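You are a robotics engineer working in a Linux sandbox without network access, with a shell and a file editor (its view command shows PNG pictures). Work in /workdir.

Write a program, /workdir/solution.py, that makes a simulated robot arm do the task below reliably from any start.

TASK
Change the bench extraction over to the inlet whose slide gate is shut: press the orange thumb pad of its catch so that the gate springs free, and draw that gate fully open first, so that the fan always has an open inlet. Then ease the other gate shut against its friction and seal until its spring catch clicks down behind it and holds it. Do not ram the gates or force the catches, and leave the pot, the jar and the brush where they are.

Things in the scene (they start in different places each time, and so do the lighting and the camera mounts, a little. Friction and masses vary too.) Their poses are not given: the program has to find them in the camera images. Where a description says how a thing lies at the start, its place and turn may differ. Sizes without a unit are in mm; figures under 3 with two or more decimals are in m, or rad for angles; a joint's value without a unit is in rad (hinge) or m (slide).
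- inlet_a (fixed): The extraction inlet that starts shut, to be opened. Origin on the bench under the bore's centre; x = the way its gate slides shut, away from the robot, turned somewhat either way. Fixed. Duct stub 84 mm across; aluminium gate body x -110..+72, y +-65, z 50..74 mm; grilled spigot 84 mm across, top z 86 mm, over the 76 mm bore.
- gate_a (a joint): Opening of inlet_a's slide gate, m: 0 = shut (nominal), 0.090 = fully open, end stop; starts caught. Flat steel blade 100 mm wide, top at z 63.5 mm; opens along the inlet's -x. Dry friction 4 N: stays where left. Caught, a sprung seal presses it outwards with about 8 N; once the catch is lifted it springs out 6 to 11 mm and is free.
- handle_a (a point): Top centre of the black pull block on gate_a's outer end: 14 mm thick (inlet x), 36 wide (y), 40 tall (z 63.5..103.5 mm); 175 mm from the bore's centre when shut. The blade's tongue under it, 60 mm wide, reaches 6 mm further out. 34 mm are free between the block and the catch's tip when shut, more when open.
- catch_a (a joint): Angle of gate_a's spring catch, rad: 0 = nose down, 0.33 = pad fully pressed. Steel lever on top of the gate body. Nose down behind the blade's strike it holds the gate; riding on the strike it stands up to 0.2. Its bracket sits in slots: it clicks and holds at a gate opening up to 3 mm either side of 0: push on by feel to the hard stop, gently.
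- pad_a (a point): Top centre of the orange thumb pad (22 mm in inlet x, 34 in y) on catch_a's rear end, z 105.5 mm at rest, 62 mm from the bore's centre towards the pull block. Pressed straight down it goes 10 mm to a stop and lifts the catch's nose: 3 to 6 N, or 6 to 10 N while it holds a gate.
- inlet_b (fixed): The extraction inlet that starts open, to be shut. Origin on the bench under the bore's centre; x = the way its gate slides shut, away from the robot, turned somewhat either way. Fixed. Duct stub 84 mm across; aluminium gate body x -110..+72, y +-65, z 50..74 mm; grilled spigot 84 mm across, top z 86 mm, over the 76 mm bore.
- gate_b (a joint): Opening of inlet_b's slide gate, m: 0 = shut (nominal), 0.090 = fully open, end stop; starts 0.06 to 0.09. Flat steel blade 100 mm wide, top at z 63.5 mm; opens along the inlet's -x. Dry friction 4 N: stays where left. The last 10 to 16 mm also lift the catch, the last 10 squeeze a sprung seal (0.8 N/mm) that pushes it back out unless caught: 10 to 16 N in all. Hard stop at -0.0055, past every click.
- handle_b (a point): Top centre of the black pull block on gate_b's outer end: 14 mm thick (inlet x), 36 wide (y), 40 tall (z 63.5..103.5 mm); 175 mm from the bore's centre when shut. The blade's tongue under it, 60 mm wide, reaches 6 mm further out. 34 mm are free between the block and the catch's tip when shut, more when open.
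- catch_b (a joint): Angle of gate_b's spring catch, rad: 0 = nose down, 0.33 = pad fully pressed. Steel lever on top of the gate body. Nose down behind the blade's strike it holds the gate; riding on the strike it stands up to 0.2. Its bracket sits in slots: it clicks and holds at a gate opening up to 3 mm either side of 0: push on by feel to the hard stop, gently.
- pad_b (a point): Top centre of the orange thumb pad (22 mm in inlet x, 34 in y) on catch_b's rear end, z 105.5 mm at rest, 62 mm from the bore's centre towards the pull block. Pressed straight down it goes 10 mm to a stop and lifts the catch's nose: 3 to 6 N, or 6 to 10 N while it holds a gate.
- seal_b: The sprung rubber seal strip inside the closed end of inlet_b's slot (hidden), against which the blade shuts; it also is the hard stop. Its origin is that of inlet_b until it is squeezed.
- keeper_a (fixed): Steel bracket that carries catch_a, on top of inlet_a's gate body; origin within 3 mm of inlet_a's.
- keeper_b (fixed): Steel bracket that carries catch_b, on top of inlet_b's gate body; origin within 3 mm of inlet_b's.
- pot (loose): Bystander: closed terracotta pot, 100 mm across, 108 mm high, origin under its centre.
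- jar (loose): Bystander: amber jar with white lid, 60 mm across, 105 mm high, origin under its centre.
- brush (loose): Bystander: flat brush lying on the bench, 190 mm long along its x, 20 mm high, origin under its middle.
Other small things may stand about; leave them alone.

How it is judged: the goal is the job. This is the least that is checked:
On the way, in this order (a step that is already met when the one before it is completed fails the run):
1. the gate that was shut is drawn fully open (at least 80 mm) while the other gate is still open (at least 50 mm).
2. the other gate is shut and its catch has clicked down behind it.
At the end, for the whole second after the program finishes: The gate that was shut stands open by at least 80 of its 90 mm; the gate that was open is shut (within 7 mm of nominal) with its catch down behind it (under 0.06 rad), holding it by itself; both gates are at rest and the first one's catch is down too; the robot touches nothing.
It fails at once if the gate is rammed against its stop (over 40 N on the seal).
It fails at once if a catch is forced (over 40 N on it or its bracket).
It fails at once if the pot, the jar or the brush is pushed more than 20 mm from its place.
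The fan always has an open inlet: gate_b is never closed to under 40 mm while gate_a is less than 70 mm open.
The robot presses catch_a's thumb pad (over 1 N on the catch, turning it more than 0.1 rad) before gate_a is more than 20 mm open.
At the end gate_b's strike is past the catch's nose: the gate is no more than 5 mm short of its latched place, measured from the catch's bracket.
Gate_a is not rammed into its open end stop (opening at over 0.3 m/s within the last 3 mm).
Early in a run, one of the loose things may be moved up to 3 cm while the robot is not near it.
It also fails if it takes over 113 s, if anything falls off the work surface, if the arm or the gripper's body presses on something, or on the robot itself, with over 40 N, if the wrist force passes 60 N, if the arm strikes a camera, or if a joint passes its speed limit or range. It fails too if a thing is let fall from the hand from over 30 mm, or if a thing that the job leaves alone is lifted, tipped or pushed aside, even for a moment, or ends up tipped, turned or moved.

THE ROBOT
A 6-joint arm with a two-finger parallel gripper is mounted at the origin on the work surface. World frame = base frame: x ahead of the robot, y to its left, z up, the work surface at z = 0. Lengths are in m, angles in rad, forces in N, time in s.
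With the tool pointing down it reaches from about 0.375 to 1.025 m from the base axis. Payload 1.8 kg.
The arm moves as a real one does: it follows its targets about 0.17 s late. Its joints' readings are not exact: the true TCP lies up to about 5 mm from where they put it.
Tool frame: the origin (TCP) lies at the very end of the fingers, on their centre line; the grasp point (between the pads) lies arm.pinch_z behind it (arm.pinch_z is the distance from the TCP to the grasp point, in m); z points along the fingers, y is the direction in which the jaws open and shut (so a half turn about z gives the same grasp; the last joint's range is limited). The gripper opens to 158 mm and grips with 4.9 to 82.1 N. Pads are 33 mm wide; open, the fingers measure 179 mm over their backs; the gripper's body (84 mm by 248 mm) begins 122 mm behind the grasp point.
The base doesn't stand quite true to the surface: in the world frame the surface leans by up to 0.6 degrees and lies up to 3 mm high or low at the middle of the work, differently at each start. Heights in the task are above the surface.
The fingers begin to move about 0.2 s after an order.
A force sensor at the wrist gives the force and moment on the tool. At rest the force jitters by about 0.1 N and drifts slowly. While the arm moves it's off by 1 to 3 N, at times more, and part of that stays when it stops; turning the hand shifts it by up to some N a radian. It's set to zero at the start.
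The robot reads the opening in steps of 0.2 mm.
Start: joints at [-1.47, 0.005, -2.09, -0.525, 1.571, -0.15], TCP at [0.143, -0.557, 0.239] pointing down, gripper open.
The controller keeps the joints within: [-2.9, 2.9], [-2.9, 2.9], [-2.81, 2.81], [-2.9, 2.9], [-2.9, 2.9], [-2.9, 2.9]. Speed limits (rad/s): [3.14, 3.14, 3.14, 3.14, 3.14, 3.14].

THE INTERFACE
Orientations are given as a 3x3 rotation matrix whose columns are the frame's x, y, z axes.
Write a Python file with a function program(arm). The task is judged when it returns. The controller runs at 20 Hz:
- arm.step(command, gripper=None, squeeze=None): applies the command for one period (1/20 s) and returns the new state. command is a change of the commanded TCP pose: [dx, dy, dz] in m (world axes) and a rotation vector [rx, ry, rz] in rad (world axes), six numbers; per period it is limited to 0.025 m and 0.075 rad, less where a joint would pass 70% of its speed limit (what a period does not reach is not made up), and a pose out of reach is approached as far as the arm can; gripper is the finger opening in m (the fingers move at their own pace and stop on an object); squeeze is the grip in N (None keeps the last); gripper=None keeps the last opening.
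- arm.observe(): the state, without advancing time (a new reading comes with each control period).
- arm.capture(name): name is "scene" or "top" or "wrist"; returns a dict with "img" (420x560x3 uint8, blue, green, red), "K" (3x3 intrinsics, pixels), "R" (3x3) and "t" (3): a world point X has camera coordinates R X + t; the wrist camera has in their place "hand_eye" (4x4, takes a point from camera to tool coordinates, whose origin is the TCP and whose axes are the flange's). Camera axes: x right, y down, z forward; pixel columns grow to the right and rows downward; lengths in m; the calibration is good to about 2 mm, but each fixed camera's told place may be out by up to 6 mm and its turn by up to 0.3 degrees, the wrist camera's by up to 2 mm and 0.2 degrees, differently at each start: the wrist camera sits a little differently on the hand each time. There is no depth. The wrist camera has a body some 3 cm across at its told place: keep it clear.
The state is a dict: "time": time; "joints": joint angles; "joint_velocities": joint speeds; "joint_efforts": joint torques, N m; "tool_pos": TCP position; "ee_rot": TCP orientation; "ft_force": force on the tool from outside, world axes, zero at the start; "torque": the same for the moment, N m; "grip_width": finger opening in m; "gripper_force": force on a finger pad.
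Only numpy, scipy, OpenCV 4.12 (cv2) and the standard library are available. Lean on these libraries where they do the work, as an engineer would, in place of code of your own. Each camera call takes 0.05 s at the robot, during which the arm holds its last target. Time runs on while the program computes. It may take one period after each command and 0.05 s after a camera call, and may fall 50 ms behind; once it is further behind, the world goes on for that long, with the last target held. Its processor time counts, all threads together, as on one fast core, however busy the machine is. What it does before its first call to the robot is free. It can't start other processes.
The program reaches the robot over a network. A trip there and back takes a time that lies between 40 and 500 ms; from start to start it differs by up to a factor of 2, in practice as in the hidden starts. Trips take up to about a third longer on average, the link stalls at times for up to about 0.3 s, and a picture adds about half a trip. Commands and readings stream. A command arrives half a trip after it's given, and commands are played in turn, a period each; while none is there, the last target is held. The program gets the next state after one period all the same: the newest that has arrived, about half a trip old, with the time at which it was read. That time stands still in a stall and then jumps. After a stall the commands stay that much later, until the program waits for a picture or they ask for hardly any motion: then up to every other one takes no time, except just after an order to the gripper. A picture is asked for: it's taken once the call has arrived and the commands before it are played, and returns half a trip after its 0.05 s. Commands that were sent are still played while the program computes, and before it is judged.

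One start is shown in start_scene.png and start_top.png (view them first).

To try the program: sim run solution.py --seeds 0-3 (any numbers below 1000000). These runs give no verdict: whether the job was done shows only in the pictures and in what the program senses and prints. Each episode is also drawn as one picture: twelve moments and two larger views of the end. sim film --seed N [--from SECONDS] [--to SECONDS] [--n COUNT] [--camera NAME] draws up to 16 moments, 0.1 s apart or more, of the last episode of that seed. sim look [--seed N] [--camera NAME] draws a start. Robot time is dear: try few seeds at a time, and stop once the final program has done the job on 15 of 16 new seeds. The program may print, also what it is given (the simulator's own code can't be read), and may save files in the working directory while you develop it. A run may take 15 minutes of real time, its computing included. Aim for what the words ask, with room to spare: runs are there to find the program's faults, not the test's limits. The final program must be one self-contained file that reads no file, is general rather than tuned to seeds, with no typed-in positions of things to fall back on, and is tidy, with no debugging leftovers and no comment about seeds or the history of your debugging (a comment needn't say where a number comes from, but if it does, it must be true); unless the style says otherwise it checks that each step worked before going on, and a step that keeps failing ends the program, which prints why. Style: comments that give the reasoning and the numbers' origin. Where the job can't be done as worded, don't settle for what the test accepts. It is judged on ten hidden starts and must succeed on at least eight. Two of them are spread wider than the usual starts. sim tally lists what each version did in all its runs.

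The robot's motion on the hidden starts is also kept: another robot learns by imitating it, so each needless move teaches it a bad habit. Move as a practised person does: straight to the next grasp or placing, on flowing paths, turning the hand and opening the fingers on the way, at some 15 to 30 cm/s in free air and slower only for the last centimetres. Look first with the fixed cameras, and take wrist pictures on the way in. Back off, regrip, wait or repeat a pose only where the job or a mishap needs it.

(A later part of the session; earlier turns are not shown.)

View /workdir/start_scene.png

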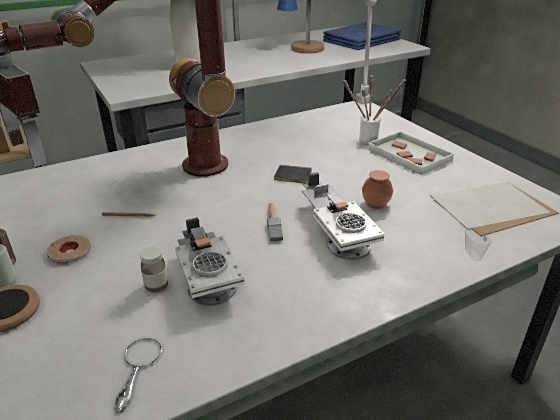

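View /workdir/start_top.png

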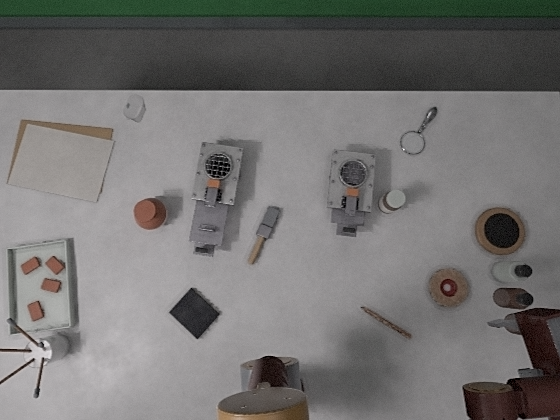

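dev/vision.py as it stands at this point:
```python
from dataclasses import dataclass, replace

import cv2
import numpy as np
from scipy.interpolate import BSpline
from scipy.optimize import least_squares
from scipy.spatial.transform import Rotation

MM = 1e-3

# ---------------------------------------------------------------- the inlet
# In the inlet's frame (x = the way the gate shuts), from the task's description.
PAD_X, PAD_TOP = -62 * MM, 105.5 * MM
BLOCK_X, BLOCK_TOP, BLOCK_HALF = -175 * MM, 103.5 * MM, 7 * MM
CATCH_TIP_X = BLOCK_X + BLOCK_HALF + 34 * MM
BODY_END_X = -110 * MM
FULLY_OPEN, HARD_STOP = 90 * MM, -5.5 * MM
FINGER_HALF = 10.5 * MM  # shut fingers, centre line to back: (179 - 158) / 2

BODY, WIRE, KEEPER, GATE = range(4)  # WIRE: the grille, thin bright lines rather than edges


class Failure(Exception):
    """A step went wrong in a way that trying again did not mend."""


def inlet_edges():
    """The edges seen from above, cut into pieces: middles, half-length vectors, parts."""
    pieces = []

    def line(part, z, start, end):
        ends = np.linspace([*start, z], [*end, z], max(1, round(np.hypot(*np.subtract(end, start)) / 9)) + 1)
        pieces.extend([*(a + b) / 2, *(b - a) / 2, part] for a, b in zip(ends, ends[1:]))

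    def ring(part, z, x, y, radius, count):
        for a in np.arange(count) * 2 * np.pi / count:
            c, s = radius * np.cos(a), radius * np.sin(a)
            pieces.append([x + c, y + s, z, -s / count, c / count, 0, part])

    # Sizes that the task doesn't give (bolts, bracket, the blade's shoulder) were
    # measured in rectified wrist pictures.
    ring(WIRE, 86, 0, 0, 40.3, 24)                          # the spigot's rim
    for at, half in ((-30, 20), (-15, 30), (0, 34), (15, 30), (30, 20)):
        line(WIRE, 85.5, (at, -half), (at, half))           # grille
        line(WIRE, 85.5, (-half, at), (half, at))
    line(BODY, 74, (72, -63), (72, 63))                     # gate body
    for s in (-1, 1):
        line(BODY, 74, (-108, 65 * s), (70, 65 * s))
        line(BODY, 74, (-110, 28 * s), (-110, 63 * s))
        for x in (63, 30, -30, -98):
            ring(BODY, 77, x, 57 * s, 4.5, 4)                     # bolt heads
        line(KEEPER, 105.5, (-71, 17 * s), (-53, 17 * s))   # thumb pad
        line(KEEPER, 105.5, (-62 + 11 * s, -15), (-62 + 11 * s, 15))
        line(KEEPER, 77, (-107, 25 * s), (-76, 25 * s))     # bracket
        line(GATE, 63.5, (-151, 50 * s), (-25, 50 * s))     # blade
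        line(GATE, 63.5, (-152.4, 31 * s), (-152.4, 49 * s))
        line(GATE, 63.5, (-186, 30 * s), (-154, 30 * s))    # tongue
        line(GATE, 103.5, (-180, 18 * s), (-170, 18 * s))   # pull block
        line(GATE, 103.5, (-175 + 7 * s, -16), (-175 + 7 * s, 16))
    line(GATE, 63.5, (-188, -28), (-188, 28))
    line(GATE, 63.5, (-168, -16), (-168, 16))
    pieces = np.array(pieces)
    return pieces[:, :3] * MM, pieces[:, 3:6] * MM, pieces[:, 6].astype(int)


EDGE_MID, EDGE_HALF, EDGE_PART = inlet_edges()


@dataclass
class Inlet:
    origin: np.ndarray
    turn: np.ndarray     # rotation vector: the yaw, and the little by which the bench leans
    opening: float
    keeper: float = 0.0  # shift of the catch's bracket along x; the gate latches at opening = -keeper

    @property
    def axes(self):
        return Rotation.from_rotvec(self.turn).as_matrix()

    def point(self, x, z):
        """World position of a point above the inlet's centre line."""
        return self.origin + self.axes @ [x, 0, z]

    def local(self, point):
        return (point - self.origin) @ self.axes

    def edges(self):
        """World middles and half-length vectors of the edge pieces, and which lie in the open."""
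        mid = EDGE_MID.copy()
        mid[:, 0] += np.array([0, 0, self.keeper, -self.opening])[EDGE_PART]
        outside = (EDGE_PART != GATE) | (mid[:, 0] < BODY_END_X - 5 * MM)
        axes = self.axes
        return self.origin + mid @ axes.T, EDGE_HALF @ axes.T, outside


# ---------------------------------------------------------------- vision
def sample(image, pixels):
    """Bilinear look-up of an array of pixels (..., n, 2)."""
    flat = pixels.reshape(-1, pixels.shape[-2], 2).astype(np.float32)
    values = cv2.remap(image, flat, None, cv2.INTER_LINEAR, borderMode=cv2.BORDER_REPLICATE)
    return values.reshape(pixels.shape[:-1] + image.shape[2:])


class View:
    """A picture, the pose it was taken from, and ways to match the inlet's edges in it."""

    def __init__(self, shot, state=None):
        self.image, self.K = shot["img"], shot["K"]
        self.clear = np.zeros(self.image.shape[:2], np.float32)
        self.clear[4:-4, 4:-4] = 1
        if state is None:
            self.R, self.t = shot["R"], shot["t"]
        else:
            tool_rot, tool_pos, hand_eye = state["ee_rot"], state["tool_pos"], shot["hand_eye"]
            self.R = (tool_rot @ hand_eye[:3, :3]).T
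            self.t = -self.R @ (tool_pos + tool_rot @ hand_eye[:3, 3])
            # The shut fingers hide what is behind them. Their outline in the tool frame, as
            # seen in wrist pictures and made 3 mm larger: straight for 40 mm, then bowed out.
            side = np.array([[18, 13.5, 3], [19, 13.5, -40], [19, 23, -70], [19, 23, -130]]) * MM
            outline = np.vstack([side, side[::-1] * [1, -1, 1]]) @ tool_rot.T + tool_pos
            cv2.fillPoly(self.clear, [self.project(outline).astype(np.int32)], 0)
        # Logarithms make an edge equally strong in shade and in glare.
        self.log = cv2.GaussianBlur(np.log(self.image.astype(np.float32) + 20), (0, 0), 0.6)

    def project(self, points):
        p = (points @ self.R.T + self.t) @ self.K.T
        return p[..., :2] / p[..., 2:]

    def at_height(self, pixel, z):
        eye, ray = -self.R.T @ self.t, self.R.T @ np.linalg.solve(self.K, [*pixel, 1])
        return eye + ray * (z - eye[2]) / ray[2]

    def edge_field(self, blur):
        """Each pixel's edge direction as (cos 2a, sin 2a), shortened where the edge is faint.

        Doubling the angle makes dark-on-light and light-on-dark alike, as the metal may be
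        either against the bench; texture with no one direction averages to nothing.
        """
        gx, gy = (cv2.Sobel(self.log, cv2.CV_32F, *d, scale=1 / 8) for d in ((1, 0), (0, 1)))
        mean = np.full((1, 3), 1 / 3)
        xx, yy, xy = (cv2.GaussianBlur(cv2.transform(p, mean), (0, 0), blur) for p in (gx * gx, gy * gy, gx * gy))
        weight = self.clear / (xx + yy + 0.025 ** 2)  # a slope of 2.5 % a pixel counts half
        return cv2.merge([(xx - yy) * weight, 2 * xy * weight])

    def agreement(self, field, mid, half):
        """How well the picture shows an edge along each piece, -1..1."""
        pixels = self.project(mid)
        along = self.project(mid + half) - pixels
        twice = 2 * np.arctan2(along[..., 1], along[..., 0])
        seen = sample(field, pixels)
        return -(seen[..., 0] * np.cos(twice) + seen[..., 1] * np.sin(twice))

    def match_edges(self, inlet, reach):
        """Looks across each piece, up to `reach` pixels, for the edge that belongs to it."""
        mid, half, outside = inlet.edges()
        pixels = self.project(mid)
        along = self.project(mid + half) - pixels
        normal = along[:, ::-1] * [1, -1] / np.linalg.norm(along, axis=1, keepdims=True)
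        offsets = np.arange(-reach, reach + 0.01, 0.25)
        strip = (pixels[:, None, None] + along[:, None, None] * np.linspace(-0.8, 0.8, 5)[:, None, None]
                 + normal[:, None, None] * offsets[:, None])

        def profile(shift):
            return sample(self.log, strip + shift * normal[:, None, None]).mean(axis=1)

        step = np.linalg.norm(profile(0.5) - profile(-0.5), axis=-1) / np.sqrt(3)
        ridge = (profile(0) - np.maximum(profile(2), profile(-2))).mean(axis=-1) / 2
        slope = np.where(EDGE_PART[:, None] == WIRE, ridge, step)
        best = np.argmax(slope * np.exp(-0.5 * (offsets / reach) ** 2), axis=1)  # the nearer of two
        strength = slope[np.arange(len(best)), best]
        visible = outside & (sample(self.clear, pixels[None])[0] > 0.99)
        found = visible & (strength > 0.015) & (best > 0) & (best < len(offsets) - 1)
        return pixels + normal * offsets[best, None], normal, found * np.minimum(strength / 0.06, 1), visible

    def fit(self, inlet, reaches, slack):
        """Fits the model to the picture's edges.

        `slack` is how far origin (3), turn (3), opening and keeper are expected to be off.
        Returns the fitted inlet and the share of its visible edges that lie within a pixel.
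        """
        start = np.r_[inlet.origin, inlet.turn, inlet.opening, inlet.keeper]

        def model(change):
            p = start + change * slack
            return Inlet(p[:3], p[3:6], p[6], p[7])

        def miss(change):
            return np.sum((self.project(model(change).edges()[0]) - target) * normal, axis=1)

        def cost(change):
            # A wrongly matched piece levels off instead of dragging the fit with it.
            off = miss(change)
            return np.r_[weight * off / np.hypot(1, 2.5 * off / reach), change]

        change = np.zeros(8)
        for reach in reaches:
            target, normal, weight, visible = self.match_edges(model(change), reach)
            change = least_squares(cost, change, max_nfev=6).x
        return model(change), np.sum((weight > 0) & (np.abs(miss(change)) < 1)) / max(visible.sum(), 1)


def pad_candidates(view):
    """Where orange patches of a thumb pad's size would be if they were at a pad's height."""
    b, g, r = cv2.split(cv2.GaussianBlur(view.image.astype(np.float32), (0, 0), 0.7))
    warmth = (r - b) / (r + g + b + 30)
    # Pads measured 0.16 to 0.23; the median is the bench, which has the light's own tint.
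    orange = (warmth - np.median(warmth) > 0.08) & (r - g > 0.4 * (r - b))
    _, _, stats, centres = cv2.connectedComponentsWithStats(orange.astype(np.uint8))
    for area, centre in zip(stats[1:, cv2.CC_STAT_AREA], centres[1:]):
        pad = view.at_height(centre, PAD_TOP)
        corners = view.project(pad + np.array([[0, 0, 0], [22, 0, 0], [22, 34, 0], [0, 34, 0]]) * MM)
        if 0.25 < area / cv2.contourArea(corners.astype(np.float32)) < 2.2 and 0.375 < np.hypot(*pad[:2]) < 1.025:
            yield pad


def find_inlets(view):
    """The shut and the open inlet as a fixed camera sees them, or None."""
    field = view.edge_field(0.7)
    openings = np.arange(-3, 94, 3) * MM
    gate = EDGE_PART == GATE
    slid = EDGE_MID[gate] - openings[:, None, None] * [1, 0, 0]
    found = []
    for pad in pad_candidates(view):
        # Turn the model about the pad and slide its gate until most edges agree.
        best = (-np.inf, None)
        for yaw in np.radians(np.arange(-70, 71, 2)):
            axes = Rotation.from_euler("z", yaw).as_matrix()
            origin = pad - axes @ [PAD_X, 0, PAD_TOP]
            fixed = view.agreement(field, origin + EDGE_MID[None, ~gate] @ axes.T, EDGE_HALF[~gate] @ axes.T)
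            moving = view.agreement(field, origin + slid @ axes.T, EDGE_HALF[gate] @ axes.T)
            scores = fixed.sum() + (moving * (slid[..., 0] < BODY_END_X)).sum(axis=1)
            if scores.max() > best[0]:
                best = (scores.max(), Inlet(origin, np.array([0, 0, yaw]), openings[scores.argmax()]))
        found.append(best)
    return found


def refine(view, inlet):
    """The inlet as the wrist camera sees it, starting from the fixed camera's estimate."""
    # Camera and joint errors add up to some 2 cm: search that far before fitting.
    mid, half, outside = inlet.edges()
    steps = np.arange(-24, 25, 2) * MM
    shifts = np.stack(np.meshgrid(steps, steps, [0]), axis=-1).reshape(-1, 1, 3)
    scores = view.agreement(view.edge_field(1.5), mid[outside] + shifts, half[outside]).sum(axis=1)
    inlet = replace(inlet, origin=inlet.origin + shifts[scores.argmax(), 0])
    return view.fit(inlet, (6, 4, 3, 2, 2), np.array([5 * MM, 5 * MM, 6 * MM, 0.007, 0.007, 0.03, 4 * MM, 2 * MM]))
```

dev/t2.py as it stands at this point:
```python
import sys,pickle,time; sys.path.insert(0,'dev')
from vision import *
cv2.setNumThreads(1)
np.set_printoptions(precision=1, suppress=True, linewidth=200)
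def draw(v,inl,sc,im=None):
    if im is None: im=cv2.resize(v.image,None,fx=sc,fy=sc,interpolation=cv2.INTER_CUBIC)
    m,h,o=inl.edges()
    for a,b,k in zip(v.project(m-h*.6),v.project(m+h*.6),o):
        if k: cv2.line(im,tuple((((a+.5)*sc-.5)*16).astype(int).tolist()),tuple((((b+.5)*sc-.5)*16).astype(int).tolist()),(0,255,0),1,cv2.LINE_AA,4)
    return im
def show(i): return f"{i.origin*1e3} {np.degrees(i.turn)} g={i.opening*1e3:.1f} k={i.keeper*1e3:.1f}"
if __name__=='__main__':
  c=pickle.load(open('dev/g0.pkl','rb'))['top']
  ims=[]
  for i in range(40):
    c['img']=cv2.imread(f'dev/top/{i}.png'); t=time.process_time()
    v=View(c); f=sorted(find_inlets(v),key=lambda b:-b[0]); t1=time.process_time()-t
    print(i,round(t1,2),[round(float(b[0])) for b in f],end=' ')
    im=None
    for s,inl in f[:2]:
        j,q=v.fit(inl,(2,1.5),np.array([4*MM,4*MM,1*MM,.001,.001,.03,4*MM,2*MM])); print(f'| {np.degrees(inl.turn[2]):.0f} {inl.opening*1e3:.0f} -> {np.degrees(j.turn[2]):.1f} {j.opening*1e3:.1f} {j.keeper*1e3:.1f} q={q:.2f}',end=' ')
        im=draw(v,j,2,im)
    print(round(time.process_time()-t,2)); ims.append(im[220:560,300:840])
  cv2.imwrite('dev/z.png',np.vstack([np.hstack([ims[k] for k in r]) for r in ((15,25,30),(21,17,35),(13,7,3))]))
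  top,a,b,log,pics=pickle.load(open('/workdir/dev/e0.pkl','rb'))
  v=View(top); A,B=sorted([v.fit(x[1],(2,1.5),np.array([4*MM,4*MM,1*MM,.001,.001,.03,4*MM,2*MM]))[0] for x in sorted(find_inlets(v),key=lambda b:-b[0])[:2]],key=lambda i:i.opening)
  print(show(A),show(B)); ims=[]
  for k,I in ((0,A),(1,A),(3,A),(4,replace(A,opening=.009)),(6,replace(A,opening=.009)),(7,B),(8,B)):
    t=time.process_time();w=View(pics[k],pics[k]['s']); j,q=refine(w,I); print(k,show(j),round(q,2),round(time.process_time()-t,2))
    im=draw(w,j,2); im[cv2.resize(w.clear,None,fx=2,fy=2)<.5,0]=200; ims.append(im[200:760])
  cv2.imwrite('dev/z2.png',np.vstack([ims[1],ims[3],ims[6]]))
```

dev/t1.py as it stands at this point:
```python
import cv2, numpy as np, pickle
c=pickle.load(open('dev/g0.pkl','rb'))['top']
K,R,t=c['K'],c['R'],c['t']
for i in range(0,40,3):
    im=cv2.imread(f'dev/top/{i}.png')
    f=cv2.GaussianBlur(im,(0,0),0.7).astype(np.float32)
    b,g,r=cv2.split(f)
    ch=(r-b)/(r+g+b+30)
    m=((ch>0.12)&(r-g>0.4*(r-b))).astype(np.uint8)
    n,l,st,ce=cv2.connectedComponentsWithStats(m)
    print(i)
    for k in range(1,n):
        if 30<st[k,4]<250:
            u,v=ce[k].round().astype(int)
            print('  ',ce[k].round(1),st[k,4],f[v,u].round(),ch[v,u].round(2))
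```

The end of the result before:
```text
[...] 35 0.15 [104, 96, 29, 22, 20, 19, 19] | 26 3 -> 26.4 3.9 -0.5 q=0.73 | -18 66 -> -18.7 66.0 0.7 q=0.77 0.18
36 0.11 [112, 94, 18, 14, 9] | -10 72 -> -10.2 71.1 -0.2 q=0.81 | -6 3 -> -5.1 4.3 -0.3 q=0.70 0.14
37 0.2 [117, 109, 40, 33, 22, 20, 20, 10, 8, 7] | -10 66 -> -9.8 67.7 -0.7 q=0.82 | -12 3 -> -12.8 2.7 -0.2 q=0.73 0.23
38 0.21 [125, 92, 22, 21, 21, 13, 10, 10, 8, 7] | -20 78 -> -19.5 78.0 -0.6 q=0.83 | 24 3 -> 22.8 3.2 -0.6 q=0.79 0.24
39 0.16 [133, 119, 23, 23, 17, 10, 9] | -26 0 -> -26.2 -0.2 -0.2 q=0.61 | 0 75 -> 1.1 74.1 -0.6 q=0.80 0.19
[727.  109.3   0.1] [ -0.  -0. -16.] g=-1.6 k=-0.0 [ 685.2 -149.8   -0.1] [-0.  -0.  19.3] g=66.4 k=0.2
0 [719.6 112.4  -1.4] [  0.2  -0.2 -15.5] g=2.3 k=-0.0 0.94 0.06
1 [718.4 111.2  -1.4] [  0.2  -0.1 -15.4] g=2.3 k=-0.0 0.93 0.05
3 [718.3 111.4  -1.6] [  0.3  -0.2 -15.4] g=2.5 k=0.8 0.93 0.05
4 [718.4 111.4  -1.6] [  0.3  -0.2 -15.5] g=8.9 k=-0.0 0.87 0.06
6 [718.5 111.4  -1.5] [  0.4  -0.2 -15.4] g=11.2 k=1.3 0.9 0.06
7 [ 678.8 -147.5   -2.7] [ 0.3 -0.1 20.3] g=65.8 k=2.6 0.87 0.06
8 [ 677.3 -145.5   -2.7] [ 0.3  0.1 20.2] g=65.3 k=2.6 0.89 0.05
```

```bash
cd /workdir; cat > dev/stiff.py <<'E'
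import pickle,numpy as np
from scipy.spatial.transform import Rotation as Rot
from scipy.optimize import least_squares
np.set_printoptions(precision=2, suppress=True, linewidth=200)
top,a,b,log,pics=pickle.load(open('/workdir/dev/e0.pkl','rb'))
s0=log[198][2]
for i in (130,150,198,210,231,240,243,246,249,252,254,256,258,262):
    s=log[i][2]; print(i,(s['joints']-s0['joints'])*1e3,s['joint_efforts']-s0['joint_efforts'],s['ft_force'],s['torque'])
def fk(q):
    a2=q[0];a3=q[0]-q[1];a4=a3+q[2]-np.pi/2
    return np.array([.4517*np.sin(a2)+.423*np.sin(a3)+.2*np.cos(a4)-.3055*np.sin(a4),.3043+.4517*np.cos(a2)+.423*np.cos(a3)-.2*np.sin(a4)-.3055*np.cos(a4),a4])
q0=s0['joints'][1:4];print(fk(q0)*1e3)
tg=fk(q0)+[0,(79.2+6.6)/1e3-s0['tool_pos'][2],0]
qc=least_squares(lambda q:fk(q)-tg,q0).x
s=log[260][2];print('dq mrad',(qc-s['joints'][1:4])*1e3,'dtau',(s['joint_efforts']-log[134][2]['joint_efforts'])[1:4])
E
python3 dev/stiff.py
```

```text
130 [  1.4  -35.54  14.78  50.24   0.03   1.24] [ 6.96  0.06  0.92  0.02 -0.45 -0.03] [ 1.15 -0.38 -0.43] [ 0.03 -0.03  0.01]
150 [ -0.02 -31.35  12.67  44.08  -0.03   0.01] [-3.14  0.8   0.63 -0.01 -0.27  0.04] [ 1.14 -0.5  -0.46] [ 0.02 -0.04 -0.  ]
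198 [0. 0. 0. 0. 0. 0.] [0. 0. 0. 0. 0. 0.] [ 1.54 -0.27 -0.11] [ 0.04 -0.03  0.01]
210 [ -0.08   7.71  -2.11 -12.21  -0.66  -0.11] [ 0.81  2.67 -1.63  0.53  0.28  0.11] [ 0.04 -1.07  4.42] [-0.11  0.36  0.  ]
231 [ -0.56  22.27  -6.39 -32.32  -0.91   0.29] [ 3.73  4.25 -6.28  2.81  0.97 -0.09] [ 6.46 -1.36  5.59] [-0.24 -1.47 -0.04]
240 [ -0.46  27.13  -7.91 -40.67  -1.25  -0.13] [ 3.7   9.06 -6.85  2.61  0.97 -0.08] [-0.2  -2.46 15.34] [-0.39  0.5   0.02]
243 [ -0.34  27.72  -8.48 -42.72  -1.38  -0.84] [ 3.72 12.45 -6.94  2.35  0.95  0.12] [-5.23 -3.04 21.78] [-0.5   1.97  0.04]
246 [ -0.22  28.14  -8.91 -44.23  -1.46  -1.01] [ 3.71 15.09 -6.97  2.15  0.93  0.1 ] [-9.77 -3.25 27.28] [-0.56  3.2   0.06]
249 [ -0.02  28.82  -9.63 -46.68  -1.69  -1.29] [ 3.71 19.32 -7.03  1.77  0.96  0.11] [-16.24  -3.75  36.17] [-0.69  5.08  0.09]
252 [  0.07  29.18 -10.1  -48.2   -1.79  -1.45] [ 3.71 21.6  -7.    1.59  0.95  0.1 ] [-20.27  -4.13  41.13] [-0.76  6.24  0.1 ]
254 [  0.03  29.95  -9.69 -49.68  -1.62  -1.33] [ 3.74 20.16 -7.12  2.29  0.95  0.11] [-15.48  -3.46  35.76] [-0.69  4.99  0.08]
256 [ -0.22  29.91 -10.1  -50.36  -1.18  -1.21] [ 3.7  19.86 -7.13  2.29  0.98  0.11] [-16.85  -3.85  37.3 ] [-0.59  5.08  0.07]
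258 [ -0.02  30.04  -9.96 -50.31  -1.6   -1.28] [ 3.71 20.74 -7.16  2.05  0.97  0.1 ] [-16.61  -3.64  37.92] [-0.68  5.22  0.08]
262 [ -0.02  30.04  -9.97 -50.34  -1.55  -1.3 ] [ 3.71 20.76 -7.15  2.07  0.98  0.11] [-16.67  -3.7   37.84] [-0.69  5.21  0.07]
[677.14 107.6    6.63]
dq mrad [ 8.19 -2.27 -0.14] dtau [20.02 -7.88  2.04]
```

```bash
cd /workdir; cat > solution.py <<'E'
"""Change the bench extraction over: unlatch and open the shut gate, then shut the other.

The fingers stay shut and serve as one flat finger, its backs facing along the gate's
travel: it presses the thumb pad, hooks behind one pull block and pushes on the other.
Touching one side only, it cannot bind a blade in its slot as a grip might.

The inlets are found by matching a model of their edges, first in a fixed camera's picture,
then in a wrist picture on the way in, which also cancels the error of the joint readings.
Forces are reported up to a second late, too late to stop a stiff arm by. So near a stop the
target is never more than a few millimetres ahead of where the arm was last seen to be.
"""
from dataclasses import dataclass, replace

import cv2
import numpy as np
from scipy.interpolate import BSpline
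from scipy.optimize import least_squares
from scipy.spatial.transform import Rotation

MM = 1e-3
PERIOD = 0.05
TRIES = 3

# In the inlet's frame (x = the way its gate shuts), from the task's description.
PAD_X, PAD_TOP = -62 * MM, 105.5 * MM
BLOCK_X, BLOCK_HALF = -175 * MM, 7 * MM
CATCH_TIP_X = BLOCK_X + BLOCK_HALF + 34 * MM
BODY_END_X = -110 * MM
FULLY_OPEN, HARD_STOP = 90 * MM, -5.5 * MM

FINGER_HALF = 10.5 * MM          # shut fingers, centre line to back: (179 - 158) / 2
TOUCH = BLOCK_HALF + FINGER_HALF  # TCP to a block's centre when the two touch
WORK_Z = 86 * MM                 # fingertip 17 mm below a block's top, 22 mm above the blade
LOOK_Z = 160 * MM                # 5 cm over pot, jar and catches; the wrist camera sees 40 cm across
SIGHT_ERROR = 3.5 * MM           # wrist camera's mount (2 mm, 0.2 degrees) and the fit

FREE_SPEED, SLIDE_SPEED = 0.28, 0.12
ACCELERATION = 0.6

BODY, WIRE, KEEPER, GATE = range(4)  # parts of the model; WIRE is bright lines rather than edges


class Failure(Exception):
    """A step went wrong, and trying again did not mend it."""


# ------------------------------------------------------------------ the inlet's model

def inlet_edges():
    """The edges seen from above, cut into short pieces: middles, half-length vectors, parts."""
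    pieces = []

    def line(part, z, start, end):
        count = max(1, round(np.hypot(*np.subtract(end, start)) / 9))
        ends = np.linspace([*start, z], [*end, z], count + 1)
        pieces.extend([*(a + b) / 2, *(b - a) / 2, part] for a, b in zip(ends, ends[1:]))

    def ring(part, z, x, y, radius, count):
        for angle in np.arange(count) * 2 * np.pi / count:
            c, s = radius * np.cos(angle), radius * np.sin(angle)
            pieces.append([x + c, y + s, z, -s / count, c / count, 0, part])

    # In mm. What the task doesn't give (grille, bolts, bracket, the blade's shoulder, the
    # block's rounded rim) was measured in wrist pictures.
    ring(WIRE, 86, 0, 0, 40.3, 24)                          # spigot's rim
    for at, half in ((-30, 20), (-15, 30), (0, 34), (15, 30), (30, 20)):
        line(WIRE, 85.5, (at, -half), (at, half))           # grille
        line(WIRE, 85.5, (-half, at), (half, at))
    line(BODY, 74, (72, -63), (72, 63))                     # gate body
    for s in (-1, 1):
        line(BODY, 74, (-108, 65 * s), (70, 65 * s))
        line(BODY, 74, (-110, 28 * s), (-110, 63 * s))
        for x in (63, 30, -30, -98):
            ring(BODY, 77, x, 57 * s, 4.5, 4)               # bolt heads
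        line(KEEPER, 105.5, (-71, 17 * s), (-53, 17 * s))   # thumb pad
        line(KEEPER, 105.5, (-62 + 11 * s, -15), (-62 + 11 * s, 15))
        line(KEEPER, 77, (-107, 25 * s), (-76, 25 * s))     # bracket
        line(GATE, 63.5, (-151, 50 * s), (-25, 50 * s))     # blade
        line(GATE, 63.5, (-152, 31 * s), (-152, 49 * s))
        line(GATE, 63.5, (-186, 30 * s), (-154, 30 * s))    # tongue
        line(GATE, 103.5, (-180, 18 * s), (-170, 18 * s))   # pull block
    line(GATE, 103.5, (-181.2, -16), (-181.2, 16))
    line(GATE, 103.5, (-168, -16), (-168, 16))
    line(GATE, 63.5, (-168, -16), (-168, 16))
    line(GATE, 63.5, (-188, -29), (-188, -15))              # the block hides the rest of this end
    pieces = np.array(pieces)
    return pieces[:, :3] * MM, pieces[:, 3:6] * MM, pieces[:, 6].astype(int)


EDGE_MID, EDGE_HALF, EDGE_PART = inlet_edges()


@dataclass
class Inlet:
    origin: np.ndarray
    turn: np.ndarray     # rotation vector: the yaw, and the little by which the bench leans
    opening: float = 0.0
    keeper: float = 0.0  # shift of the catch's bracket along x

    @property
    def axes(self):
        return Rotation.from_rotvec(self.turn).as_matrix()

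    @property
    def block_x(self):
        return BLOCK_X - self.opening

    @property
    def hand_rot(self):
        """Hand pointing down, jaws along x. The wrist camera then looks on from the side."""
        return self.axes @ np.array([[0, -1, 0], [-1, 0, 0], [0, 0, -1]])

    def point(self, x, z):
        """World position of a point above the inlet's centre line."""
        return self.origin + self.axes @ [x, 0, z]

    def x_of(self, point):
        return (point - self.origin) @ self.axes[:, 0]

    def edges(self):
        """The edge pieces in the world, and which of them are not inside the gate body."""
        mid = EDGE_MID.copy()
        mid[:, 0] += np.array([0, 0, self.keeper, -self.opening])[EDGE_PART]
        outside = (EDGE_PART != GATE) | (mid[:, 0] < BODY_END_X - 5 * MM)
        axes = self.axes
        return self.origin + mid @ axes.T, EDGE_HALF @ axes.T, outside


# ------------------------------------------------------------------ vision

def sample(image, pixels):
    """Bilinear look-up of an array of pixels (..., n, 2)."""
    flat = pixels.reshape(-1, pixels.shape[-2], 2).astype(np.float32)
    values = cv2.remap(image, flat, None, cv2.INTER_LINEAR, borderMode=cv2.BORDER_REPLICATE)
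    return values.reshape(pixels.shape[:-1] + image.shape[2:])


class View:
    """A picture, the pose it was taken from, and ways to match an inlet's edges in it."""

    def __init__(self, shot, state=None):
        self.image, self.K = shot["img"], shot["K"]
        self.clear = np.zeros(self.image.shape[:2], np.float32)
        self.clear[4:-4, 4:-4] = 1
        if state is None:
            self.R, self.t = shot["R"], shot["t"]
        else:
            tool_rot, tool_pos, hand_eye = state["ee_rot"], state["tool_pos"], shot["hand_eye"]
            self.R = (tool_rot @ hand_eye[:3, :3]).T
            self.t = -self.R @ (tool_pos + tool_rot @ hand_eye[:3, 3])
            # The shut fingers hide what is behind them. This is their outline in the tool
            # frame, as seen in wrist pictures, with a few mm to spare.
            side = np.array([[18, 13.5, 3], [19, 13.5, -40], [19, 22, -70], [19, 22, -140]]) * MM
            outline = np.vstack([side, side[::-1] * [1, -1, 1]]) @ tool_rot.T + tool_pos
            cv2.fillPoly(self.clear, [self.project(outline).astype(np.int32)], 0)
        # Logarithms make an edge equally strong in shade and in bright light.
        self.log = cv2.GaussianBlur(np.log(self.image.astype(np.float32) + 20), (0, 0), 0.6)
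        self.field = self.edge_field(blur=0.7 if state is None else 1.5)

    def project(self, points):
        p = (points @ self.R.T + self.t) @ self.K.T
        return p[..., :2] / p[..., 2:]

    def at_height(self, pixel, z):
        eye, ray = -self.R.T @ self.t, self.R.T @ np.linalg.solve(self.K, [*pixel, 1])
        return eye + ray * (z - eye[2]) / ray[2]

    def edge_field(self, blur):
        """Each pixel's gradient direction a as (cos 2a, sin 2a), shortened where it is faint.

        Doubling the angle makes dark-on-light and light-on-dark alike, as the metal may be
        either against the bench; texture with no one direction averages to nothing.
        """
        gx, gy = (cv2.Sobel(self.log, cv2.CV_32F, *d, scale=1 / 8) for d in ((1, 0), (0, 1)))
        xx, yy, xy = (cv2.GaussianBlur(cv2.transform(p, np.full((1, 3), 1 / 3)), (0, 0), blur)
                      for p in (gx * gx, gy * gy, gx * gy))
        weight = self.clear / (xx + yy + 0.025 ** 2)  # a slope of 2.5 % a pixel counts half
        return cv2.merge([(xx - yy) * weight, 2 * xy * weight])

    def agreement(self, mid, half):
        """How well the picture shows an edge along each of the pieces, -1..1."""
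        pixels = self.project(mid)
        along = self.project(mid + half) - pixels
        twice = 2 * np.arctan2(along[..., 1], along[..., 0])
        seen = sample(self.field, pixels)
        return -(seen[..., 0] * np.cos(twice) + seen[..., 1] * np.sin(twice))

    def slide_gate(self, inlet, step):
        """Tries every opening. Returns the best total agreement and the inlet that has it."""
        mid, half, _ = replace(inlet, opening=0.0).edges()
        gate = EDGE_PART == GATE
        openings = np.arange(HARD_STOP, FULLY_OPEN + 4 * MM, step)[:, None]
        outside = EDGE_MID[gate, 0] - openings < BODY_END_X
        moving = self.agreement(mid[gate] - openings[..., None] * inlet.axes[:, 0], half[gate])
        scores = (moving * outside).sum(axis=1) + self.agreement(mid[~gate], half[~gate]).sum()
        return scores.max(), replace(inlet, opening=openings[scores.argmax(), 0])

    def match_edges(self, inlet, reach):
        """Looks across each piece, up to `reach` pixels, for the edge that belongs to it."""
        mid, half, outside = inlet.edges()
        pixels = self.project(mid)
        along = self.project(mid + half) - pixels
        normal = along[:, ::-1] * [1, -1] / np.linalg.norm(along, axis=1, keepdims=True)
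        offsets = np.arange(-reach, reach + 0.01, 0.25)
        spine = pixels[:, None] + along[:, None] * np.linspace(-0.8, 0.8, 5)[:, None]

        def profile(shift):
            across = normal[:, None, None] * (offsets + shift)[:, None]
            return sample(self.log, spine[:, :, None] + across).mean(axis=1)

        step = np.linalg.norm(profile(0.5) - profile(-0.5), axis=-1) / np.sqrt(3)
        ridge = (profile(0) - np.maximum(profile(2), profile(-2))).mean(axis=-1) / 2
        contrast = np.where(EDGE_PART[:, None] == WIRE, ridge, step)
        best = np.argmax(contrast * np.exp(-0.5 * (offsets / reach) ** 2), axis=1)  # near ones first
        strength = contrast[np.arange(len(best)), best]
        visible = outside & (sample(self.clear, pixels) > 0.99)
        found = visible & (strength > 0.015) & (best > 0) & (best < len(offsets) - 1)
        weight = found * np.minimum(strength / 0.06, 1)
        return pixels + normal * offsets[best, None], normal, weight, visible

    def fit(self, inlet, reaches):
        """Fits the model to the edges near it, in rounds that look less and less far.

        Returns the fitted inlet and the share of its visible edges found within a pixel.
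        """
        start = np.r_[inlet.origin, inlet.turn, inlet.opening, inlet.keeper]
        slack = np.array([5 * MM, 5 * MM, 6 * MM, 0.007, 0.007, 0.03, 4 * MM, 3 * MM])  # likely errors

        def model(change):
            p = start + change * slack
            return Inlet(p[:3], p[3:6], p[6], p[7])

        def miss(change):
            return np.sum((self.project(model(change).edges()[0]) - target) * normal, axis=1)

        def cost(change):
            # A wrongly matched piece levels off instead of dragging the fit along.
            off = miss(change)
            return np.r_[weight * off / np.hypot(1, 2.5 * off / reach), change]

        change = np.zeros(8)
        for reach in reaches:
            target, normal, weight, visible = self.match_edges(model(change), reach)
            change = least_squares(cost, change, max_nfev=6).x
        return model(change), np.sum((weight > 0) & (np.abs(miss(change)) < 1)) / max(visible.sum(), 1)


def pad_candidates(view):
    """Where the orange patches of a thumb pad's size would be, were they at a pad's height."""
    b, g, r = cv2.split(cv2.GaussianBlur(view.image.astype(np.float32), (0, 0), 0.7))
    warmth = (r - b) / (r + g + b + 30)
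    # Pads measure about 0.2; the median is the bench, which shows the light's own tint.
    orange = (warmth - np.median(warmth) > 0.08) & (r - g > 0.4 * (r - b))
    _, _, stats, centres = cv2.connectedComponentsWithStats(orange.astype(np.uint8))
    outline = np.array([[0, 0, 0], [22, 0, 0], [22, 34, 0], [0, 34, 0]]) * MM
    for area, centre in zip(stats[1:, cv2.CC_STAT_AREA], centres[1:]):
        pad = view.at_height(centre, PAD_TOP)
        size = area / cv2.contourArea(view.project(pad + outline).astype(np.float32))
        if 0.25 < size < 2.2 and 0.375 < np.hypot(*pad[:2]) < 1.025:  # and within the arm's reach
            yield pad


def find_inlets(view):
    """The inlets that a fixed camera sees, the one that is least open first."""
    found = []
    for pad in pad_candidates(view):
        # Turn the model about the pad until most edges agree.
        turns = [np.array([0, 0, yaw]) for yaw in np.radians(np.arange(-70, 71, 2))]
        guesses = [Inlet(pad - Rotation.from_rotvec(t).apply([PAD_X, 0, PAD_TOP]), t) for t in turns]
        found.append(max((view.slide_gate(guess, 3 * MM) for guess in guesses), key=lambda f: f[0]))
    # In sample pictures inlets scored 80 or more, the bench's other orange things under 50.
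    best = [inlet for score, inlet in sorted(found, key=lambda f: -f[0])[:2] if score > 55]
    return sorted(best, key=lambda inlet: inlet.opening)


def refine(view, inlet):
    """The inlet as a wrist picture shows it, and the share of its edges that fit."""
    # The errors of cameras and joints may add up to 2 cm: search that far before fitting.
    mid, half, outside = inlet.edges()
    steps = np.arange(-24, 25, 2) * MM
    shifts = np.stack(np.meshgrid(steps, steps, [0]), axis=-1).reshape(-1, 1, 3)
    scores = view.agreement(mid[outside] + shifts, half[outside]).sum(axis=1)
    inlet, _ = view.fit(replace(inlet, origin=inlet.origin + shifts[scores.argmax(), 0]), (6, 4, 3))
    return view.fit(view.slide_gate(inlet, 0.5 * MM)[1], (2, 2))


# ------------------------------------------------------------------ motion

class Robot:
    """The arm, with a record of the target that its commands have added up to."""

    def __init__(self, arm):
        self.arm = arm
        self.state = arm.observe()
        self.pos, self.rot = self.state["tool_pos"], self.state["ee_rot"]
        self.speed = 0.0

    def step(self, pos, rot):
        command = np.r_[pos - self.pos, Rotation.from_matrix(rot @ self.rot.T).as_rotvec()]
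        self.speed = np.linalg.norm(command[:3]) / PERIOD
        self.pos, self.rot = pos, rot
        # The fingers shut during the first move; 40 N is more than anything pushes on them.
        self.state = self.arm.step(command, gripper=0.0, squeeze=40)

    def glide(self, corners, rot, end_speed=0.0):
        """Moves to the last of `corners`, rounding off the others and turning on the way."""
        points = np.array([self.pos, *corners])
        degree = min(2, len(corners))
        knots = np.r_[np.zeros(degree), np.linspace(0, 1, len(points) - degree + 1), np.ones(degree)]
        path = BSpline(knots, points, degree)(np.linspace(0, 1, 300))
        moves = np.diff(path, axis=0)
        lengths = np.linalg.norm(moves, axis=1) + 1e-9
        along = np.r_[0, np.cumsum(lengths)]
        turn, start_rot = Rotation.from_matrix(rot @ self.rot.T).as_rotvec(), self.rot

        # The speed that the bends and the hand's turn allow (the eased turn below peaks at 1.5
        # times its mean; 1 rad/s is well inside the controller's limit) ...
        bend = np.linalg.norm(np.diff(moves / lengths[:, None], axis=0), axis=1) / lengths[1:]
        allowed = np.r_[self.speed ** 2, ACCELERATION / (bend + 1e-9), end_speed ** 2]
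        allowed = np.minimum(allowed, min(FREE_SPEED, along[-1] / (1.5 * np.linalg.norm(turn) + 1e-9)) ** 2)
        # ... and, from that, what can be reached and braked from in time.
        speeds = np.sqrt(np.min(allowed + 2 * ACCELERATION * np.abs(along[:, None] - along), axis=1))
        times = np.r_[0, np.cumsum(2 * lengths / (speeds[1:] + speeds[:-1]))]

        for time in np.linspace(0, times[-1], int(np.ceil(times[-1] / PERIOD)) + 1)[1:]:
            done = np.interp(time, times, along) / along[-1]
            self.step(np.array([np.interp(time, times, axis) for axis in path.T]),
                      Rotation.from_rotvec(turn * done * done * (3 - 2 * done)).as_matrix() @ start_rot)
        self.speed = end_speed

    def push(self, direction, stop, beyond, lead, firm, speed):
        """Pushes along `direction` towards a stop that is expected with the TCP at `stop`.

        The target stays within `lead` of the furthest place known to be free, so the force
        can't pass lead x the arm's stiffness however late the readings come. Returns True once
        `firm` newtons are felt, False once the target is `beyond` past the expected stop.
        """
        bias = self.state["ft_force"] @ direction
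        free = -SIGHT_ERROR
        for _ in range(round(8 / PERIOD)):
            target = (self.pos - stop) @ direction
            if bias - self.state["ft_force"] @ direction > firm:
                return True
            if target > beyond - 1e-6:
                return False
            free = max(free, (self.state["tool_pos"] - stop) @ direction)
            # Closing the distance to the limit in 0.35 s eases the hand in without halts.
            rate = min(speed, self.speed + ACCELERATION * PERIOD, max(free + lead - target, 0) / 0.35)
            self.step(self.pos + direction * min(rate * PERIOD, beyond - target), self.rot)
        return False

    def look(self, inlet, in_free_air=True):
        """Measures an inlet with the wrist camera."""
        for _ in range(2 * TRIES):
            for _ in range(4):  # the arm arrives some 0.2 s after its target
                self.step(self.pos, self.rot)
            shot = self.arm.capture("wrist")
            self.state = self.arm.observe()
            if np.abs(self.state["joint_velocities"]).max() > 0.04:
                continue  # still moving: the reading may not be the picture's pose
            seen, quality = refine(View(shot, self.state), inlet)
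            if quality > 0.6:
                if in_free_air:
                    # The controller's own target can't be read, but here the arm stands on it.
                    self.state = self.arm.observe()
                    self.pos, self.rot = self.state["tool_pos"], self.state["ee_rot"]
                return seen
        raise Failure("the wrist camera can't make out the inlet")


# ------------------------------------------------------------------ the job

def survey(arm):
    """Finds the shut and the open inlet with the fixed cameras."""
    for camera in ("top", "scene") * 2:
        inlets = find_inlets(View(arm.capture(camera)))
        if len(inlets) == 2 and inlets[0].opening < 20 * MM and inlets[1].opening > 45 * MM:
            return inlets
    raise Failure("the fixed cameras don't show one shut and one open inlet")


def come_over(robot, inlet):
    """From the start to just short of the shut inlet's pad, where the fingers don't hide it."""
    goal = inlet.point(PAD_X - 28 * MM, LOOK_Z)
    middle = (robot.pos + goal) / 2
    # Bow outwards if a straight line would graze the inner edge of the arm's reach.
    middle[:2] *= max(1, 2 * 0.43 / np.hypot(*middle[:2]) - 1)
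    robot.glide([middle, goal], inlet.hand_rot)
    return robot.look(inlet)


def release_catch(robot, inlet):
    """Presses the thumb pad until the gate is seen to have sprung out. Ends on the pad."""
    # The pad tilts as it goes down and then bears on the fingertip's edge nearest the pivot.
    # That edge is put just past the pad's centre, where the stroke is about 9 mm.
    x = PAD_X + inlet.keeper + FINGER_HALF - 3 * MM
    robot.glide([inlet.point(x, PAD_TOP + 35 * MM), inlet.point(x, PAD_TOP + 12 * MM)],
                inlet.hand_rot, end_speed=0.04)
    for attempt in range(TRIES):
        robot.push(-inlet.axes[:, 2], inlet.point(x, PAD_TOP - 8.5 * MM), beyond=attempt * 2.5 * MM,
                   lead=4 * MM, firm=15, speed=0.04)
        seen = robot.look(inlet, in_free_air=False)
        if seen.opening - inlet.opening > 2.5 * MM:
            return replace(inlet, opening=seen.opening)
    raise Failure("the gate doesn't spring free when its pad is pressed")


def draw_open(robot, inlet):
    """Hooks behind the pull block and draws the gate to its end stop. Ends against the block."""
    for _ in range(TRIES):
        # Over the catch, which may stand up to 115 mm, and down half way between it and the block.
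        x = max((CATCH_TIP_X + inlet.keeper + inlet.block_x + BLOCK_HALF) / 2, inlet.block_x + TOUCH)
        x = min(x, inlet.block_x + TOUCH + 10 * MM)
        robot.glide([inlet.point(inlet.x_of(robot.pos), 140 * MM), inlet.point(x, 140 * MM),
                     inlet.point(x, WORK_Z), inlet.point(x - 8 * MM, WORK_Z)], inlet.hand_rot, end_speed=0.04)
        end_x = BLOCK_X - FULLY_OPEN + TOUCH
        # Sliding takes 4 N and the sensor may be 3 N off: 11 N can only be the stop.
        stopped = robot.push(-inlet.axes[:, 0], inlet.point(end_x, WORK_Z), beyond=12 * MM,
                             lead=6 * MM, firm=11, speed=SLIDE_SPEED)
        reached = inlet.x_of(robot.state["tool_pos"])
        if stopped and reached < end_x + 5 * MM:
            return replace(inlet, opening=FULLY_OPEN)
        robot.glide([inlet.point(reached + 6 * MM, WORK_Z), inlet.point(reached + 6 * MM, LOOK_Z)], robot.rot)
        inlet = robot.look(inlet)
    raise Failure("the gate can't be drawn to its end stop")


def cross_over(robot, opened, inlet):
    """Off the opened gate's block and across to just outside the other's."""
    x = opened.block_x + TOUCH + 6 * MM
    robot.glide([opened.point(x, WORK_Z + 4 * MM), opened.point(x, LOOK_Z),
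                 inlet.point(inlet.block_x - TOUCH - 5 * MM, LOOK_Z)], inlet.hand_rot)
    return robot.look(inlet)


def shut_gate(robot, inlet):
    """Eases the gate to its hard stop, lets go, and sees that the catch holds it."""
    for _ in range(TRIES):
        x = inlet.block_x - TOUCH - 9 * MM
        robot.glide([inlet.point(x, 135 * MM), inlet.point(x, WORK_Z), inlet.point(x + 7 * MM, WORK_Z)],
                    inlet.hand_rot, end_speed=0.04)
        end_x = BLOCK_X - HARD_STOP - TOUCH
        # Friction and seal take up to 16 N: 21 N is the hard stop, and well short of 40 N.
        stopped = robot.push(inlet.axes[:, 0], inlet.point(end_x, WORK_Z), beyond=16 * MM,
                             lead=8 * MM, firm=21, speed=SLIDE_SPEED)
        # Back by more than the seal could push the gate out, and up.
        x = inlet.x_of(robot.state["tool_pos"]) - 18 * MM
        robot.glide([inlet.point(x, WORK_Z), inlet.point(x, LOOK_Z)], robot.rot)
        inlet = robot.look(replace(inlet, opening=0.0))
        if stopped and inlet.opening + inlet.keeper < 5 * MM:
            return inlet
    raise Failure("the second gate's catch doesn't hold it")


def program(arm):
    try:
        shut, opened = survey(arm)
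        robot = Robot(arm)
        first = come_over(robot, shut)
        first = draw_open(robot, release_catch(robot, first))
        second = shut_gate(robot, cross_over(robot, first, opened))
        print(f"Done: first gate at its end stop, second caught at {second.opening / MM:.1f} mm.")
    except Failure as reason:
        print(f"Stopped: {reason}.")
E
cat > dev/wrap.py <<'E'

import pickle as _pk, os as _os
_prog=program; _L={'steps':[],'pics':[],'ev':[]}
def _wrap(cls,name,f):
    o=getattr(cls,name)
    def w(self,*a,**k):
        n=len(_L['steps']); r=o(self,*a,**k); f(self,n,a,k,r); return r
    setattr(cls,name,w)
_wrap(Robot,'step',lambda s,n,a,k,r:_L['steps'].append((s.pos,s.rot,s.state)))
_wrap(Robot,'glide',lambda s,n,a,k,r:_L['ev'].append(('glide',n,len(_L['steps']))))
_wrap(Robot,'push',lambda s,n,a,k,r:_L['ev'].append(('push',n,len(_L['steps']),a[0],a[1],r)))
_wrap(Robot,'look',lambda s,n,a,k,r:_L['ev'].append(('look',n,len(_L['steps']))))
_ref=refine
def refine(v,i):
    r=_ref(v,i); _L['pics'][-1].update(prior=vars(i),fit=vars(r[0]),q=r[1]); return r
class _A:
    def __init__(s,a): s.a=a; s.step=a.step; s.observe=a.observe
    def capture(s,n):
        c=s.a.capture(n); _L['pics'].append(dict(c,s=s.a.observe(),name=n,n=len(_L['steps']))); return c
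def program(arm):
    try: _prog(_A(arm))
    finally:
        p=_L['pics'][0]; tag=int(abs(p['t'][0])*1e7)%100000
        _pk.dump(_L,open(f'/workdir/dev/logs/{tag}.pkl','wb')); print('log',tag)
E
mkdir -p dev/logs
cat > dev/show.py <<'E'
import sys,pickle,numpy as np,cv2
np.set_printoptions(precision=1, suppress=True, linewidth=200)
verbose='-v' in sys.argv
for tag in [a for a in sys.argv[1:] if a!='-v']:
    L=pickle.load(open(f'/workdir/dev/logs/{tag}.pkl','rb')); S=L['steps']; print('==',tag)
    for p in L['pics']:
        f=p.get('fit'); print(' pic',p['name'],p['n'],round(p['s']['time'],2),'jv',np.abs(p['s']['joint_velocities']).max().round(3),*([f['origin']*1e3,np.degrees(f['turn']),f"g={f['opening']*1e3:.1f} k={f['keeper']*1e3:.1f} q={p['q']:.2f} moved",(f['origin']-p['prior']['origin'])*1e3] if f else []))
    print(' min r',min(np.hypot(*s[2]['tool_pos'][:2]) for s in S).round(3),'min q3',min(s[2]['joints'][2] for s in S).round(2),'q6',max(s[2]['joints'][5] for s in S).round(2))
    for e in L['ev']:
        if e[0]=='push':
            _,a,b,d,stop,r=e; f0=S[a-1][2]['ft_force']; rng=range(a,min(b+22,len(S)))
            F=np.array([-(S[i][2]['ft_force']-f0)@d for i in rng]); X=np.array([(S[i][2]['tool_pos']-stop)@d*1e3 for i in rng]); C=np.array([(S[i][0]-stop)@d*1e3 for i in range(a,b)])
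            print(f' push {r} t={S[a][2]["time"]:.1f} n={b-a} Fmax={F.max():.1f} at x={X[F.argmax()]:.1f} cmdmax={C.max():.1f} |F|max={max(np.linalg.norm(S[i][2]["ft_force"]) for i in rng):.1f} bias={f0@d:.1f}')
            if verbose:
                for i in range(a-4,rng[-1],2):
                    s=S[i][2]; e3=s['tool_pos']-stop
                    print(f'    {i} {s["time"]:.2f} cmd {(S[i][0]-stop)@d*1e3:6.1f} meas {e3@d*1e3:6.1f} F {-(s["ft_force"]-f0)@d:5.1f}',(e3-d*(e3@d))*1e3,s['ft_force'],'*' if i>=b else '')
        elif verbose: print(' ',e,round(S[e[1]][2]['time'],2))
E
cat > dev/go.sh <<'E'
cd /workdir; cat solution.py dev/wrap.py > dev/logged.py; sim run dev/logged.py --seeds $1 | tee dev/out.txt; python3 dev/show.py $2 $(grep -o 'log [0-9]*' dev/out.txt | cut -d' ' -f2)
E
cat > dev/t4.py <<'E'
import sys,pickle,time; sys.path.insert(0,'/workdir')
from solution import *
np.set_printoptions(precision=1, suppress=True, linewidth=200)
def show(i): return f"{i.origin*1e3} {np.degrees(i.turn)} g={i.opening*1e3:.1f} k={i.keeper*1e3:.1f}"
top,a,b,log,pics=pickle.load(open('/workdir/dev/e0.pkl','rb'))
t=time.process_time();A,B=find_inlets(View(top));print(time.process_time()-t,show(A),show(B))
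print([show(i) for i in find_inlets(View(pickle.load(open('dev/g0.pkl','rb'))['scene']))])
for k,I in ((0,A),(1,A),(3,A),(4,A),(6,A),(7,B),(8,B),(8,replace(B,opening=0))):
    t=time.process_time(); j,q=refine(View(pics[k],pics[k]['s']),I); print(k,show(j),round(q,2),round(time.process_time()-t,2))
E
OMP_NUM_THREADS=1 python3 dev/t4.py
```

```text
0.261660439 [725.9 106.9  -0. ] [  0.   0. -16.] g=-2.5 k=0.0 [ 687.3 -149.1   -0. ] [ 0.  0. 20.] g=69.5 k=0.0
['[655.3 -96.6   0. ] [ 0.  0. 18.] g=3.5 k=0.0', '[647.  263.9   0. ] [ 0.  0. -8.] g=87.5 k=0.0']
0 [719.7 112.6  -1.6] [  0.4  -0.3 -15.5] g=2.5 k=0.0 0.94 0.09
1 [718.6 111.4  -1.6] [  0.4  -0.2 -15.4] g=2.5 k=-0.0 0.93 0.08
3 [718.5 111.7  -1.7] [  0.5  -0.2 -15.4] g=2.8 k=0.9 0.91 0.09
4 [718.5 111.8  -1.7] [  0.5  -0.2 -15.4] g=7.3 k=0.0 0.9 0.1
6 [718.8 111.7  -1.7] [  0.6  -0.3 -15.4] g=11.6 k=1.4 0.93 0.09
7 [ 679.2 -146.9   -3.1] [ 0.6 -0.3 20.3] g=65.9 k=2.9 0.91 0.08
8 [ 677.5 -145.1   -2.9] [ 0.6 -0.  20.2] g=65.4 k=2.9 0.91 0.08
8 [ 677.5 -145.    -2.9] [ 0.6 -0.  20.2] g=65.3 k=2.9 0.9 0.08
```

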